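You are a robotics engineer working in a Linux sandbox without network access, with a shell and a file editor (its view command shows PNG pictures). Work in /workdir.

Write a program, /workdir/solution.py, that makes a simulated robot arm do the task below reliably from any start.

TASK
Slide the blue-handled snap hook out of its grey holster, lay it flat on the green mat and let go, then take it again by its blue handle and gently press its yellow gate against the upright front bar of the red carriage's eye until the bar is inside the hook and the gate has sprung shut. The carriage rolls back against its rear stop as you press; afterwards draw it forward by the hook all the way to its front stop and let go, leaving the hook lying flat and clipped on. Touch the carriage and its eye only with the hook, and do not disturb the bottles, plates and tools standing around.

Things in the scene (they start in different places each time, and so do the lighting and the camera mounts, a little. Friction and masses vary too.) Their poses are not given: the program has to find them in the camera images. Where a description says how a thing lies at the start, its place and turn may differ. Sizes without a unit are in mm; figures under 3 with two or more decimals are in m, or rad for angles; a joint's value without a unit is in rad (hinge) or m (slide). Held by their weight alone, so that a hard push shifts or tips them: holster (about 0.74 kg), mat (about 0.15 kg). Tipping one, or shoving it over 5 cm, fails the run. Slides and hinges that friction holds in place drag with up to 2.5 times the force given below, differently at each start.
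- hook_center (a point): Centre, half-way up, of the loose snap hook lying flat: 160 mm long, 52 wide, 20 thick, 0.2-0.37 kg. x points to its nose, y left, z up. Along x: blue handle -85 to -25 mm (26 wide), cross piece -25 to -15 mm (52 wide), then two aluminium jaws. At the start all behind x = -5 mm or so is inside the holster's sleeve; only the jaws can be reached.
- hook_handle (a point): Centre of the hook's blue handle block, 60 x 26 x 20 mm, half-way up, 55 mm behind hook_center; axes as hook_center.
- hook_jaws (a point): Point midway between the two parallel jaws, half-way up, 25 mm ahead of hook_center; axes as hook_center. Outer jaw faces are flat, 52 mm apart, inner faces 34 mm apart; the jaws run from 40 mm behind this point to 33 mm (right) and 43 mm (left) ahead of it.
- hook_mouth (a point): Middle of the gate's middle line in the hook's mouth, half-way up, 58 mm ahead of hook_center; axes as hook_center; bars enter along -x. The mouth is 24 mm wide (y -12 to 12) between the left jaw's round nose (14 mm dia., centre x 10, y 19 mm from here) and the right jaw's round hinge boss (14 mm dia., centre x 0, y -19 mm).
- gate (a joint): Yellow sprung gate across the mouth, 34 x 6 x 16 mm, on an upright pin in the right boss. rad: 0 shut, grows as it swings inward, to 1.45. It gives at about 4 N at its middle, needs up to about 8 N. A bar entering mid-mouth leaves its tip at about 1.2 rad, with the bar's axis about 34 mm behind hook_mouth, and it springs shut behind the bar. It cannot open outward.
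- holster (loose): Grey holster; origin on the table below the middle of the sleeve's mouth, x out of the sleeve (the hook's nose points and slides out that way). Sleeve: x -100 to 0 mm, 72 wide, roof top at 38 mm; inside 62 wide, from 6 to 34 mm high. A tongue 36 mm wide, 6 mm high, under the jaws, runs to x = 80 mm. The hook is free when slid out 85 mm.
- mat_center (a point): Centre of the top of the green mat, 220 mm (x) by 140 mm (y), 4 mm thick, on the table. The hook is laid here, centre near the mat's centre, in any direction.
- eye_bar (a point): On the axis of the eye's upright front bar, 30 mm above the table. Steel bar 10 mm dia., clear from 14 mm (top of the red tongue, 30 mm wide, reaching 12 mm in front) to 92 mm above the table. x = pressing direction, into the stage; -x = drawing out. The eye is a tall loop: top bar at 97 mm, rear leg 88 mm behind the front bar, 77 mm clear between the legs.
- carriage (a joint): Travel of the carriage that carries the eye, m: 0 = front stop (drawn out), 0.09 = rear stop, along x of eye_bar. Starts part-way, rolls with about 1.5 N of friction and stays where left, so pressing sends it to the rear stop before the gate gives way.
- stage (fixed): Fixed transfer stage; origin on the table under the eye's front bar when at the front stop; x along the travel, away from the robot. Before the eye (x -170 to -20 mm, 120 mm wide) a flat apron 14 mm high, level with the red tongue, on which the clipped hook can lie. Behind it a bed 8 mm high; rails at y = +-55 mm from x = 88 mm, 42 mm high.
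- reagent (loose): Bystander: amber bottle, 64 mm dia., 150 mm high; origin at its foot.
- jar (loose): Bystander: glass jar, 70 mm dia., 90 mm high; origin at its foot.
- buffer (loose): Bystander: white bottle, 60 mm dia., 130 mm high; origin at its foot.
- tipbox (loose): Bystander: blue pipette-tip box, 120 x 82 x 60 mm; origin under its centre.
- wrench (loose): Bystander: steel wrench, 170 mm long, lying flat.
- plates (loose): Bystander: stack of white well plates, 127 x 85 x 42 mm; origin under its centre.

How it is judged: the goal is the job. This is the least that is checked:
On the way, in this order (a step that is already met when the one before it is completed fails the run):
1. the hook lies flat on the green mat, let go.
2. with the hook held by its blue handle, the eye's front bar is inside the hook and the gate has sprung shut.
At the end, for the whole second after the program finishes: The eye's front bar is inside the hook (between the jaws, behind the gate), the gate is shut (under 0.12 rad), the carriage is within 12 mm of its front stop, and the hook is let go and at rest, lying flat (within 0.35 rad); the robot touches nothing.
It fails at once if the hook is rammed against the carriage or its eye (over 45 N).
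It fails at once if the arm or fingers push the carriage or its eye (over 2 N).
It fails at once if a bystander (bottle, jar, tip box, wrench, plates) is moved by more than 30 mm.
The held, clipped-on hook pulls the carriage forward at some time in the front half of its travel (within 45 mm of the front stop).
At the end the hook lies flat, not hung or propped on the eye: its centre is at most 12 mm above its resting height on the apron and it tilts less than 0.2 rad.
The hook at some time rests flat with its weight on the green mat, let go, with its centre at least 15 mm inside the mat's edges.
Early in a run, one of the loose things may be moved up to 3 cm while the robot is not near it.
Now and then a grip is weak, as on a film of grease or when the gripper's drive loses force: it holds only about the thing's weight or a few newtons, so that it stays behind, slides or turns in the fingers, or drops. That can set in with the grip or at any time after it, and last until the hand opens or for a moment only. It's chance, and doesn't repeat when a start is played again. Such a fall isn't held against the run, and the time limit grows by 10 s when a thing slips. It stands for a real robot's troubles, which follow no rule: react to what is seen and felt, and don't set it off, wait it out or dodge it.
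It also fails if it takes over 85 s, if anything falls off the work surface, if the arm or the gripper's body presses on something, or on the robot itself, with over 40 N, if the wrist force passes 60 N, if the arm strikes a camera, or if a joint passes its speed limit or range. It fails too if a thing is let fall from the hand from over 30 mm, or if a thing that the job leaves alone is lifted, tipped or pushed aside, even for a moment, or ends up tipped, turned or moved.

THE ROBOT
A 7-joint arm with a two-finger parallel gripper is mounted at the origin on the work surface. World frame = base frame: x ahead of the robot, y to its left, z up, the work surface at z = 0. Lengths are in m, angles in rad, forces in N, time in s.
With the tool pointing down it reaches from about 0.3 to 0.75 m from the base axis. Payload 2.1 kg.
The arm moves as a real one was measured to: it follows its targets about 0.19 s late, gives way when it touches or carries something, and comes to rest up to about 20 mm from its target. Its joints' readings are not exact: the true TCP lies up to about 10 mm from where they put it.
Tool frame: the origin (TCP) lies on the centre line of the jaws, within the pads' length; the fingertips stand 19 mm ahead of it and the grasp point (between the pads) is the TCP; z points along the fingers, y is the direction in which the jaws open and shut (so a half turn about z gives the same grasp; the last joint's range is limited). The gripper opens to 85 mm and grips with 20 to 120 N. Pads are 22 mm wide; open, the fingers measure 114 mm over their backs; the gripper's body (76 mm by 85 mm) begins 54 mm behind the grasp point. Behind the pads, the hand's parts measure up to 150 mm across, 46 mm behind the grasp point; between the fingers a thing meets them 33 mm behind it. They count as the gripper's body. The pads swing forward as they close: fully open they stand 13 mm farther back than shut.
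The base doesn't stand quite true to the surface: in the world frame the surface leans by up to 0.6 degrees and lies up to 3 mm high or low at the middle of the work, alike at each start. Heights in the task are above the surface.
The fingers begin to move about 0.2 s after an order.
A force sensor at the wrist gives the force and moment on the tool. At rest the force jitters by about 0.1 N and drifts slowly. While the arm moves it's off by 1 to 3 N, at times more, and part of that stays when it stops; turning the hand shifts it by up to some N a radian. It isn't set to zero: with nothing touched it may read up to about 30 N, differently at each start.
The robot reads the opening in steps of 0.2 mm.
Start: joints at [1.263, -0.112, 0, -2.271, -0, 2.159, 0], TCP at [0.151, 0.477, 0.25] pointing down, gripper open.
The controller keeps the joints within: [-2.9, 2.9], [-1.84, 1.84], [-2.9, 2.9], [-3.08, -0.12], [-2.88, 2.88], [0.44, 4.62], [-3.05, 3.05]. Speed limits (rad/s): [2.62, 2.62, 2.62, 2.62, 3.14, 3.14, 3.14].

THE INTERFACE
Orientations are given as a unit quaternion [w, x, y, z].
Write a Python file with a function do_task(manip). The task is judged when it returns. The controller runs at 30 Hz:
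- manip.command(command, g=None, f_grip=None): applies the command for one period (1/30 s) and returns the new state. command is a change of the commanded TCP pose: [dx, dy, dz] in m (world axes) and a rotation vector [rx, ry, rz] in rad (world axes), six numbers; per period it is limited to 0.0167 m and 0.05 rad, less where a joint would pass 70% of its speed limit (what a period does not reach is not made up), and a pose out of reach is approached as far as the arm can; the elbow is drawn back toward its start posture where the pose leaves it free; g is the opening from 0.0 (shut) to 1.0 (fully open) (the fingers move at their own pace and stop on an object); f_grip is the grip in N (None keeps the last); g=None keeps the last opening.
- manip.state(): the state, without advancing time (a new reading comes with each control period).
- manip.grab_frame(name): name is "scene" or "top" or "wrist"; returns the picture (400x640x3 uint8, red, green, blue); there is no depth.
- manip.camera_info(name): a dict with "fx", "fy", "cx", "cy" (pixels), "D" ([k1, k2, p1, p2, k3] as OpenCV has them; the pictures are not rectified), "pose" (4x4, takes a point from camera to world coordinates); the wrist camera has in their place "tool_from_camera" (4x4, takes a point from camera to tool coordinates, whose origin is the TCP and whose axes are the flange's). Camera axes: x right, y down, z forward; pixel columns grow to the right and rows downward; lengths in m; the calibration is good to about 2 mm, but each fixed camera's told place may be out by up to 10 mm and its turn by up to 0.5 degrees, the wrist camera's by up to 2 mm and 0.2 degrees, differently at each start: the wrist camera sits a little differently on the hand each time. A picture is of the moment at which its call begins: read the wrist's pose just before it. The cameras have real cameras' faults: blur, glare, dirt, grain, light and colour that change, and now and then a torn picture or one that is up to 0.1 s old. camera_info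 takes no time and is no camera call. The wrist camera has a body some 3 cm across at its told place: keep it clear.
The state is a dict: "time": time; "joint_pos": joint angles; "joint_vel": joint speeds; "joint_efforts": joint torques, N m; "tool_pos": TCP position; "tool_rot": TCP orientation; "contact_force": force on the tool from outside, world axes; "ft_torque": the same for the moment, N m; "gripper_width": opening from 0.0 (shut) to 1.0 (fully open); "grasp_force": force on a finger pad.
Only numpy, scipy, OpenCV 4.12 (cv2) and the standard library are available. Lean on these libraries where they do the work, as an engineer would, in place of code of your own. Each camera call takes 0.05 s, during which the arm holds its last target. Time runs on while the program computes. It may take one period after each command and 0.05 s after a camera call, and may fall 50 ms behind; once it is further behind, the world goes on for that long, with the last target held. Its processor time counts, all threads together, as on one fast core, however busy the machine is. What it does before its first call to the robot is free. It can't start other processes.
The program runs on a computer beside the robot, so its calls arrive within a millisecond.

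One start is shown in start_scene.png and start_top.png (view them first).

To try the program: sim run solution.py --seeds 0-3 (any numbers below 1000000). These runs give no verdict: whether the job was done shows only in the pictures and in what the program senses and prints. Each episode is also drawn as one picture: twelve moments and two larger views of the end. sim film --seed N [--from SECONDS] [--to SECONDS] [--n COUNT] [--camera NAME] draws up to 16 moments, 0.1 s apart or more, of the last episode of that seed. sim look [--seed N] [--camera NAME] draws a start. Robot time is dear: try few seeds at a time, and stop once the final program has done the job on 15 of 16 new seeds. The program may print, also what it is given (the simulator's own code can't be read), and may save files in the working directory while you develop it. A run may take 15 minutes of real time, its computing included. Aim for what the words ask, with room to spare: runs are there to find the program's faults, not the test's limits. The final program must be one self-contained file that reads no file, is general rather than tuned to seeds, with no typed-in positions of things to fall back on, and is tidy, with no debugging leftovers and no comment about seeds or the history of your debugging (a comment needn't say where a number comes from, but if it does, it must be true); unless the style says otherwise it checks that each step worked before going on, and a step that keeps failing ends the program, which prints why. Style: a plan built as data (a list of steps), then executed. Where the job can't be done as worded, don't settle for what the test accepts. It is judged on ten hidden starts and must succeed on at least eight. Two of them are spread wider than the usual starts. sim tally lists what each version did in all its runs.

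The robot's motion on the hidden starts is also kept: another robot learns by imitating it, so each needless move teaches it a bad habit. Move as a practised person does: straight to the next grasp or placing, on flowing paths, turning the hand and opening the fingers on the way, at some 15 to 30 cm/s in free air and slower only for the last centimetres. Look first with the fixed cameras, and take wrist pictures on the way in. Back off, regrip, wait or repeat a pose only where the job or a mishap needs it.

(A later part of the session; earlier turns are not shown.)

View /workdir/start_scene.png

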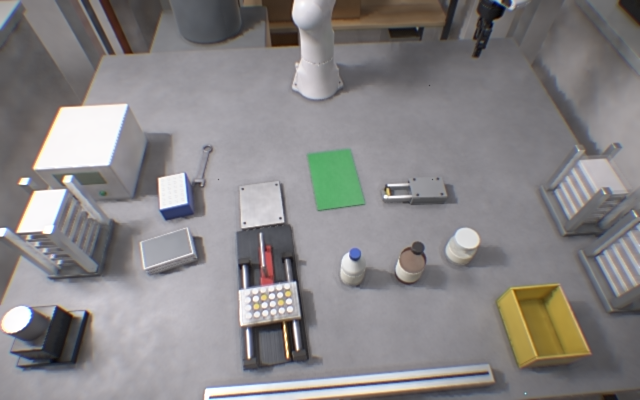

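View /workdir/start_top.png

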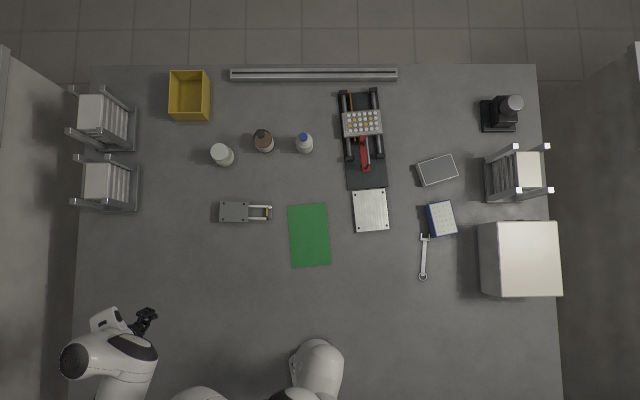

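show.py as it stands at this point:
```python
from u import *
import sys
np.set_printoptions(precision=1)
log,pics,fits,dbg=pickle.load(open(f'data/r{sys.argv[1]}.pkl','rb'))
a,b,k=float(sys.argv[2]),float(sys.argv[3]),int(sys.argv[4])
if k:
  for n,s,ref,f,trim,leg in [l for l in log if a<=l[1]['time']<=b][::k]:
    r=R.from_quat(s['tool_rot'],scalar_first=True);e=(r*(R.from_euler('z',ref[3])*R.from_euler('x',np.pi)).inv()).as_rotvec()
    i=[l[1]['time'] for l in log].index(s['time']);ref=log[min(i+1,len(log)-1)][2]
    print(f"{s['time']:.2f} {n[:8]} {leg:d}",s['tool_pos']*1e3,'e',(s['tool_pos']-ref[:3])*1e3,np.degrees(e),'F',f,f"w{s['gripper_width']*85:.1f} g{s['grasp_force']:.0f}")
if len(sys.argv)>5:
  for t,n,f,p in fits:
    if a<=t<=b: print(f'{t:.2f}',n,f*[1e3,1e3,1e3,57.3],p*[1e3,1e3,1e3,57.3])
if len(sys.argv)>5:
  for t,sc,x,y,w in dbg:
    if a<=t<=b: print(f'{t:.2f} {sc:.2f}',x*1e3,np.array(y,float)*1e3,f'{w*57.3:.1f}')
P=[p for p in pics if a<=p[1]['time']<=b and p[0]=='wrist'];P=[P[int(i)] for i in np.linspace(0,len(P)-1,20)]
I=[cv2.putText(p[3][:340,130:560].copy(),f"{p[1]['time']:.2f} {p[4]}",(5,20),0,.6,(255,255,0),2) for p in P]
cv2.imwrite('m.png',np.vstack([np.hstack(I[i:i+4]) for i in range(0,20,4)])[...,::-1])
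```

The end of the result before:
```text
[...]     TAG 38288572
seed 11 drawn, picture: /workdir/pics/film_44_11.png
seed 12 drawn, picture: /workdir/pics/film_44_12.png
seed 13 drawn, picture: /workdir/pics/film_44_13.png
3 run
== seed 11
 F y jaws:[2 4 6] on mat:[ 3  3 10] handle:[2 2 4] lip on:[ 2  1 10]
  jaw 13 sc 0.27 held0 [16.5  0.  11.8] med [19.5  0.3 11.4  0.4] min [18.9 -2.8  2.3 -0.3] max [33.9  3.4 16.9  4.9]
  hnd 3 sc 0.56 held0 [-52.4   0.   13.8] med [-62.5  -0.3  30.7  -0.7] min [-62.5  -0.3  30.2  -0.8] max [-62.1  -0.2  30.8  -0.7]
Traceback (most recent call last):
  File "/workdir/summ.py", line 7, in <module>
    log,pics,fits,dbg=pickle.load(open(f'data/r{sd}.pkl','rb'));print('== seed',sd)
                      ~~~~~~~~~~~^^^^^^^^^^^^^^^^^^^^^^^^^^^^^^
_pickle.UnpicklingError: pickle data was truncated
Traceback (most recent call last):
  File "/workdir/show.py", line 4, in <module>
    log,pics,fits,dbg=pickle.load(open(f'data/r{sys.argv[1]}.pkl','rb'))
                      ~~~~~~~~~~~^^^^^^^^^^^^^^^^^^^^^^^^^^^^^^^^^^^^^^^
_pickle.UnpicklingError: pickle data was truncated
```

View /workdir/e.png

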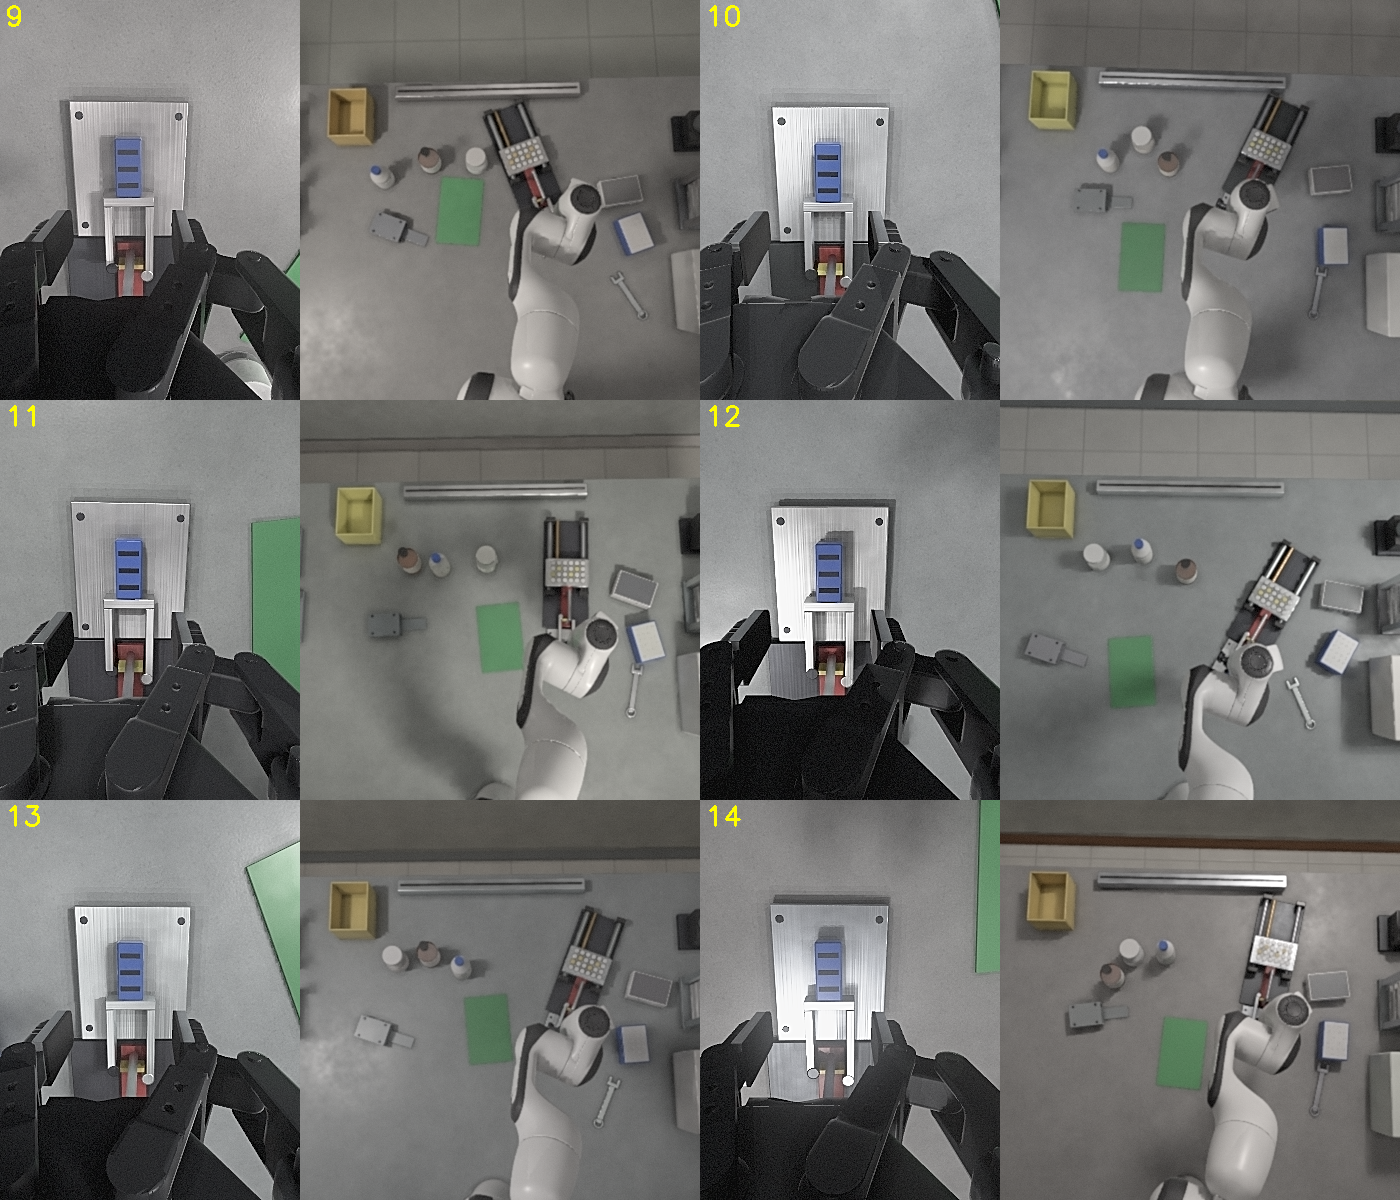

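```bash
cd /workdir; wc -l solution.py; python3 show.py 11 5 21 5 f
```

View /workdir/m.png

```text
897 solution.py
5.03 take by  4 [579.2 285.1  28.9] e [2.  3.7 0.4] [ 0.5  0.1 -0.2] F [0.1 0.3 0.3] w65.4 g0
5.19 take by  4 [580.4 284.5  30.7] e [3.3 3.1 2.2] [ 0.4 -0.1  0.2] F [-0.3 -3.5  6.2] w49.8 g96
5.41 lay on m 0 [579.5 283.   28.8] e [2.3 1.6 0.3] [ 0.3 -0.1  0.5] F [-0.5 -1.3  5.2] w51.3 g20
5.58 lay on m 1 [579.5 281.2  27.9] e [ 2.2  0.3 -0.8] [ 0.2 -0.1  0.7] F [-0.9  0.5  0.9] w51.7 g7
5.74 lay on m 1 [580.7 275.2  28.1] e [ 1.5  0.  -2.3] [ 0.  -0.   0.5] F [-1.2 -0.2 -0.4] w49.9 g94
5.91 lay on m 1 [581.4 259.5  29. ] e [-0.4 -1.5 -3.3] [-0.3  0.2 -0.4] F [-0.5  0.2 -1.7] w49.9 g94
6.08 lay on m 1 [583.9 238.3  28.6] e [ 0.4 -3.2 -4. ] [-0.3  0.2 -0.8] F [-0.1 -0.2 -1.2] w54.9 g0
6.34 lay on m 3 [587.5 208.3  35.7] e [ 1.5 -1.3  2.7] [ 0.1  0.  -0.4] F [-0.2  0.3  0.1] w54.9 g0
6.56 lay on m 3 [587.4 186.6  40. ] e [-0.3  0.4  1. ] [0.  0.1 0.3] F [-0.2 -0.2 -0.3] w54.9 g0
6.83 lay on m 1 [585.1 156.5  50.1] e [ -2.1 -15.    4. ] [0.1 0.  4.6] F [-0.5  1.3 -0.5] w54.9 g0
6.99 lay on m 1 [582.9 152.9  52.3] e [ -4.2 -18.6   6.2] [0.3 0.  3.3] F [ 3.5 -0.1  1. ] w54.9 g0
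7.16 lay on m 0 [577.4 179.7  48.4] e [-9.8  8.2  3.8] [ 0.5 -0.  -0.6] F [-0.1 -0.5  0.9] w54.9 g0
7.33 lay on m 0 [577.7 188.   39.5] e [-9.4 16.5 -0.2] [ 0.5 -0.1 -0.9] F [-1.8  0.1  0.7] w54.9 g8
7.49 lay on m 0 [584.6 181.7  39.6] e [-2.5 10.1  3.8] [ 0.5 -0.4 -1.6] F [-1.4 -0.5  1.6] w54.9 g3
7.66 lay on m 0 [589.3 174.6  39.5] e [2.2 3.1 7. ] [ 0.2 -0.6 -1.8] F [-1.4 -0.8  7.4] w54.9 g4
7.83 lay on m 0 [590.9 173.8  39.8] e [ 1.1 -0.1  0.4] [ 0.1 -0.8  0.3] F [-1.1 -1.5 10. ] w54.9 g2
7.99 lay on m 0 [591.  173.5  37.6] e [ 1.2 -0.4 -1.7] [ 0.1 -0.6  0.3] F [-0.5 -0.4  1.5] w67.8 g0
8.16 lay on m 0 [590.1 172.2  32.9] e [ 0.3 -1.7 -6.5] [-0.1 -0.3  0.2] F [0.  0.1 0.2] w78.0 g0
8.32 lay on m 0 [593.8 173.6  39.2] e [ 3.9 -0.3 -6.6] [-0.  -0.1  0.2] F [ 0.2 -0.  -0.5] w78.0 g0
8.49 lay on m 0 [597.9 176.   59.7] e [ 7.5  2.1 -8.2] [ 0.  -0.   0.1] F [-0.1 -0.1 -0.4] w78.0 g0
8.66 lay on m 0 [598.5 176.6  90.6] e [ 7.6  2.7 -2.3] [ 0.2 -0.1  0.1] F [ 0.3 -0.3 -0.1] w78.0 g0
8.82 lay on m 0 [597.5 176.  118.9] e [6.2 2.1 3.6] [ 0.3 -0.2  0. ] F [-0.4 -0.   1.1] w78.0 g0
8.99 lay on m 0 [596.7 175.2 129.4] e [5.2 1.3 7. ] [ 0.2 -0.2 -0. ] F [0.3 0.1 1.9] w78.0 g0
9.26 take by  1 [590.  173.6 123.3] e [-1.5 -0.3  0.7] [-0.1  0.6  0. ] F [ 0.3 -0.1 -0.7] w78.0 g0
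9.47 take by  1 [589.9 179.  124.4] e [-3.9  1.7 -0.4] [-0.   0.4  0.4] F [-0.2 -0.1 -0.8] w78.0 g0
9.69 take by  2 [590.9 201.  122.2] e [-6.1 -3.   1.2] [0.2 0.2 0.4] F [ 0.6 -0.5 -0.4] w78.0 g0
9.86 take by  2 [591.5 222.7 110.5] e [-6.2 -6.4  4.7] [ 0.   0.5 -0.1] F [-0.2 -0.5 -0.7] w78.0 g0
10.07 take by  3 [594.8 232.5  83.6] e [-2.8  1.6 -1.4] [-0.2  0.6 -0.1] F [-1.4  0.4 -0.6] w78.0 g0
10.29 take by  4 [596.6 232.7  56. ] e [-1.3  1.6 -3.3] [-0.2  0.4 -0.1] F [-0.1  0.3 -1.3] w78.0 g0
10.51 take by  4 [597.6 232.8  40.9] e [-0.5  1.2 -1.9] [-0.2  0.2 -0.2] F [-0.8 -0.  -1.3] w78.0 g0
10.72 take by  4 [598.6 233.   33.7] e [0.4 0.5 1.4] [-0.2  0.  -0.3] F [-0.5 -0.2 -1. ] w78.0 g0
10.89 take by  4 [598.8 232.9  30. ] e [ 0.4 -0.1  1.2] [-0.2 -0.  -0.5] F [ 0. -0.  0.] w78.0 g0
11.06 take by  4 [598.7 232.8  28.5] e [ 0.8 -0.2 -0. ] [-0.2 -0.1 -0.6] F [0.1 0.3 0.1] w74.6 g0
11.22 take by  4 [599.1 232.9  28.6] e [ 1.4 -0.2  0.1] [-0.2 -0.1 -0.6] F [0.1 0.2 0.4] w51.0 g46
11.49 lay on m 0 [600.3 233.2  29.5] e [2.6 0.1 1. ] [-0.2 -0.3 -0.6] F [0.2 0.8 2.2] w50.8 g49
11.66 lay on m 1 [600.5 232.8  29.5] e [2.4 0.7 0.8] [-0.1 -0.3 -0.6] F [-0.5 -0.1  0.7] w51.0 g36
11.88 lay on m 2 [603.3 225.3  29.5] e [ 2.6  0.4 -0.6] [-0.2 -0.3 -0.8] F [-0.6  0.5  0.4] w51.0 g36
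12.09 lay on m 3 [609.5 204.7  29.2] e [ 3.7 -0.3 -2.6] [-0.2 -0.2 -0.6] F [-1.3  0.1  0.3] w51.0 g36
12.31 lay on m 3 [612.7 178.8  33.8] e [ 2.4 -4.  -6. ] [-0.2 -0.1  0.7] F [-0.1 -0.  -1.7] w51.0 g35
12.53 lay on m 3 [608.5 154.7  44.7] e [ 2.4 -2.  -4.8] [ 0.2 -0.   2.9] F [ 0.   0.1 -2.1] w49.6 g98
12.74 lay on m 4 [594.8 121.2  51.1] e [ 0.6 -0.4  0.6] [0.2 0.7 1.6] F [-0.  -0.1 -2.4] w49.6 g98
12.91 lay on m 4 [584.4  92.4  51.8] e [2.3 5.9 0.6] [0.2 0.6 0.7] F [-0.1  0.3 -1.8] w49.6 g98
13.12 lay on m 4 [570.2  58.7  50.7] e [-1.6 -1.5 -1. ] [0.4 0.3 1.2] F [ 0.2 -1.9 -2.2] w49.6 g98
13.34 lay on m 5 [556.1  27.7  52.1] e [-1.3  0.7 -0.3] [0.5 0.2 1.7] F [-0.8 -0.9 -1.3] w49.6 g98
13.56 lay on m 5 [543.1  -4.5  54.4] e [-0.3  1.   1.5] [ 0.4 -0.1  1.5] F [-0.8 -2.1  0.8] w54.9 g0
13.72 lay on m 0 [536.5 -18.6  51.2] e [-1.7 -0.9  2.5] [ 0.1 -0.3 -0.2] F [ 0.4 -0.3 -0.8] w54.9 g0
13.89 lay on m 0 [532.  -17.9  46.3] e [-6.   0.5  5.6] [ 0.1 -0.3  0.7] F [-0.   1.3 -1.3] w54.9 g0
14.06 lay on m 0 [531.9 -16.9  42.3] e [0. 0. 0.] [ 0.1 -0.3  0.9] F [ 1.1  0.8 -0.8] w54.9 g4
14.22 lay on m 0 [532.6 -16.8  43. ] e [0.7 0.1 0.7] [ 0.1 -0.5  0.4] F [-1.5 -0.   5.7] w54.9 g0
14.49 take by  0 [532.9 -14.2  43.4] e [0.9 2.7 1.1] [ 0.1 -0.5  0.8] F [-0.4  0.1  0. ] w78.0 g0
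14.71 take by  1 [533.9 -15.7  50.4] e [1.8 1.2 2.1] [-0.1 -0.6  0.7] F [-0.2  0.3 -0.5] w78.0 g0
14.93 take by  1 [533.1 -16.9  71.8] e [ 1.1 -0.5  0.7] [-0.4 -0.3  0.3] F [-0.4  1.  -0.8] w78.0 g0
15.09 take by  2 [528.5 -12.3  87.8] e [12.7 -2.5  2.2] [-0.1 -0.4 -0.4] F [ 0.7 -0.2  0.6] w78.0 g0
15.31 take by  3 [494.2   0.1  87.8] e [ 4.3 -0.   2. ] [-0.1  1.  -0.2] F [-0.9  0.4 -0.5] w56.1 g0
15.53 take by  4 [465.3   8.7  73.2] e [-5.3  1.6 -2.7] [-0.2  1.   0.2] F [-1.6  0.3 -0.6] w56.0 g0
15.79 take by  4 [460.7   4.6  63.7] e [-9.3 -2.3  6.7] [-0.1  0.1 -0.1] F [-0.6 -0.2  0.2] w56.0 g0
16.01 take by  4 [461.4   7.9  53. ] e [-7.5 -0.2  4.7] [ 0.1 -0.2 -0.1] F [ 0.2 -0.1 -0.1] w56.0 g0
16.18 take by  4 [461.6  12.8  44.9] e [-5.7  2.8 -1.2] [ 0.2  0.1 -0.5] F [-0.3 -0.1 -0.2] w56.0 g0
16.34 take by  4 [463.6  14.1  43.5] e [-1.7  2.9 -2.5] [ 0.2  0.1 -0.4] F [ 0.1 -0.6 -0.1] w52.5 g0
16.51 take by  4 [465.5  12.6  44.5] e [ 0.8  1.1 -1.5] [ 0.2 -0.1 -0.3] F [-0.4 -0.2  0.2] w27.9 g0
16.68 clip on 0 [466.4  12.   45.2] e [ 1.7  0.5 -0.7] [ 0.1 -0.2 -0.2] F [-1.1 -0.2  1.7] w19.8 g88
16.99 clip on 1 [466.8  11.9  45.5] e [ 0.4 -0.1  0.3] [ 0.1 -0.2  0. ] F [-0.9 -0.6  0.9] w19.6 g88
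17.16 clip on 0 [468.1  11.9  46.6] e [ 1.6 -0.1  1.4] [ 0.  -0.4  0. ] F [-0.3 -0.8 -1.4] w19.6 g88
17.32 clip on 0 [468.   11.8  46.4] e [ 1.5 -0.2  1.4] [-0.  -0.4  0.1] F [-0.2 -0.6 -1.6] w19.6 g88
17.49 clip on 0 [467.3  11.9  45.2] e [ 0.8 -0.1  2.4] [-0.1 -0.2  0.1] F [-0.9 -0.9  2.8] w19.6 g91
17.66 clip on 0 [467.2  11.9  45.1] e [ 0.8 -0.1  5.6] [-0.1 -0.2  0.1] F [-1.4 -0.6  5.7] w19.6 g92
17.82 clip on 0 [467.2  11.9  45. ] e [-0.  0. -0.] [-0.1 -0.2  0. ] F [-1.6 -0.6  9.4] w19.6 g93
17.99 clip on 0 [466.1  11.7  43. ] e [-1.1 -0.2 -2. ] [-0.1  0.  -0. ] F [-0.3 -0.5  0.3] w32.5 g0
18.16 clip on 0 [465.6  11.2  41.5] e [-1.6 -0.6 -3.5] [-0.1  0.2 -0. ] F [-0.4 -0.7 -0.1] w55.4 g0
18.32 clip on 0 [469.6  11.3  44.2] e [ 2.4 -0.6 -2.7] [-0.2 -0.2  0.1] F [-0.4 -0.5 -0.7] w56.0 g0
18.49 clip on 0 [472.1  10.8  56.5] e [ 5.2 -1.1 -7.2] [-0.3 -0.1  0.2] F [-0.2 -0.7 -1.4] w56.0 g0
18.66 clip on 0 [472.3  10.2  82.7] e [ 5.7 -1.6 -5.8] [-0.3  0.1  0.1] F [-0.8 -0.6 -0.7] w56.0 g0
18.82 clip on 0 [471.5  10.6 113.4] e [ 5.2 -1.2  1.2] [-0.4 -0.2  0. ] F [-0.3 -0.4  0.5] w56.0 g0
18.99 clip on 0 [470.5  11.4 130.5] e [ 4.4 -0.4  8.3] [-0.3 -0.6  0. ] F [-0.3 -0.6  1.7] w56.0 g0
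19.26 take by  1 [463.3  11.2 126.8] e [-2.8 -0.5  4.3] [-0.1  0.2  0. ] F [-0.   0.1 -0.4] w56.0 g0
19.48 take by  2 [462.1  10.8 125.1] e [-5.  -0.8  1.1] [-0.1  0.4 -0. ] F [ 0.   0.1 -0.6] w56.0 g0
19.64 take by  3 [464.7  10.  115.2] e [-5.1 -1.   7. ] [ 0.   0.3 -0.1] F [-1.  -0.1 -0.1] w56.0 g0
19.86 take by  4 [468.4   9.4  84.4] e [-1.7 -1.3  1.2] [ 0.2  0.4 -0. ] F [ 0.6 -0.1 -1.3] w56.0 g0
20.07 take by  4 [469.4  10.9  58.3] e [-0.7  0.1 -5.5] [0.3 0.6 0.1] F [-0.6  0.  -1.6] w56.0 g0
20.29 take by  4 [470.7  12.2  49.1] e [ 0.9  1.3 -2.7] [0.4 0.4 0.2] F [ 0.   0.2 -0.5] w56.0 g0
20.46 take by  4 [471.5  12.9  47.7] e [2.2 1.8 0.9] [0.4 0.2 0.1] F [ 0.1 -0.2 -0.2] w56.0 g0
20.62 take by  4 [471.6  14.1  47.1] e [3.2 2.  1.2] [0.3 0.1 0.2] F [ 0.   0.  -0.4] w42.9 g0
20.79 take by  4 [471.2  13.2  46.8] e [3.1 0.8 0.9] [ 0.3 -0.   0.1] F [-0.3 -0.1 -0.3] w17.9 g2
20.96 take by  4 [471.2  10.9  46.7] e [-0.3 -0.8 -0.2] [ 0.2 -0.1 -0.1] F [ 0.2 -1.2  0.9] w0.0 g1
9.16 hook [593.8 249.5  18.5 -78.4] [593.9 174.4 126.9 -83.6]
9.41 hook [593.9 249.4  18.5 -78.5] [589.7 174.4 123.2 -83.5]
9.66 hook [594.2 249.8  18.5 -78.4] [590.4 190.3 124.9 -82. ]
9.91 hook [594.6 256.2  18.5 -78.2] [591.5 222.7 110.5 -79.3]
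10.16 hook [594.4 250.9  18.5 -77.9] [595.4 232.5  79.  -78.5]
10.41 hook [593.7 251.6  18.5 -77.8] [596.9 232.6  50.  -78.5]
10.66 hook [592.9 252.5  18.5 -77.3] [598.2 232.9  37.1 -78.5]
14.43 hook [523.9   1.4  31.4  -5.9] [532.8 -16.   43.4  -0.1]
14.64 hook [523.3   2.   31.4  -6.8] [533.4 -14.1  44.5   0.2]
14.89 hook [523.8  -1.6  31.4  -8.7] [533.6 -17.3  62.2   0. ]
15.14 hook [523.3  -1.3  31.4  -8.7] [528.5 -12.3  87.8  -1.2]
15.39 hook [520.9   3.1  31.4  -6.8] [488.2   2.   86.2  -4.7]
15.64 hook [518.3   5.   31.4  -7.4] [461.7   8.4  69.5  -7.9]
15.91 hook [516.9   4.5  31.4  -8. ] [461.4   4.2  61.7  -8.9]
19.19 hook [523.6   3.   31.4  -7.9] [467.   11.6 129.5  -7.3]
19.44 hook [523.5   3.6  31.4  -7.8] [462.3  11.  125.9  -7.4]
19.69 hook [522.9   3.8  31.4  -7.6] [464.7  10.  115.2  -7.6]
19.94 hook [521.2   5.4  31.4  -7.3] [468.5   9.5  79.4  -7.8]
20.19 hook [521.7   5.2  31.4  -8.6] [469.9  11.4  54.   -7.7]
6.11 0.27 [33.7  3.4 11.4  0. ] [16.5  0.  11.8  0. ] 1.2
6.22 0.27 [18.9  3.2 11.7  0. ] [16.5  0.  11.8  0. ] 4.9
6.47 0.30 [24.7 -1.4  2.3  0. ] [17.7  1.6 11.8  0. ] 4.0
6.59 0.31 [33.9 -2.8  7.2  0. ] [17.7  1.6 11.8  0. ] 0.6
9.03 -1.70 [  593.5   249.     18.5 -1353. ] [  586.3   191.3    27.6 -1463.5] 0.0
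11.41 0.49 [19.5  2.5 10.6  0. ] [19.4  0.  10.9  0. ] 2.1
11.66 0.49 [19.5  0.  10.6  0. ] [19.5  1.3 10.9  0. ] -0.2
11.91 0.62 [19.4  0.  10.6  0. ] [19.5  0.  10.9  0. ] -0.2
12.16 0.89 [19.4  0.3 11.2  0. ] [19.5  0.  10.9  0. ] 0.1
12.41 0.88 [19.5  0.3 16.1  0. ] [19.4  0.  10.9  0. ] -0.0
12.66 0.87 [19.4  0.6 16.7  0. ] [19.5  0.3 10.9  0. ] -0.3
12.91 0.87 [19.5  0.8 16.9  0. ] [19.4  0.3 10.9  0. ] -0.3
13.16 0.88 [19.5  0.5 16.3  0. ] [19.4  0.3 10.9  0. ] 0.5
13.41 0.89 [19.6  0.1 16.3  0. ] [19.5  0.5 10.9  0. ] 0.4
16.68 0.57 [-62.1  -0.3  30.2   0. ] [-52.4   0.   13.8   0. ] -0.8
16.79 0.57 [-62.5  -0.2  30.8   0. ] [-52.4   0.   13.8   0. ] -0.7
16.91 0.56 [-62.5  -0.3  30.7   0. ] [-52.4   0.   13.8   0. ] -0.7
19.06 -1.72 [ 523.4    2.6   31.4 -145.8] [ 519.2    5.2   31.2 -128.3] 0.0
```

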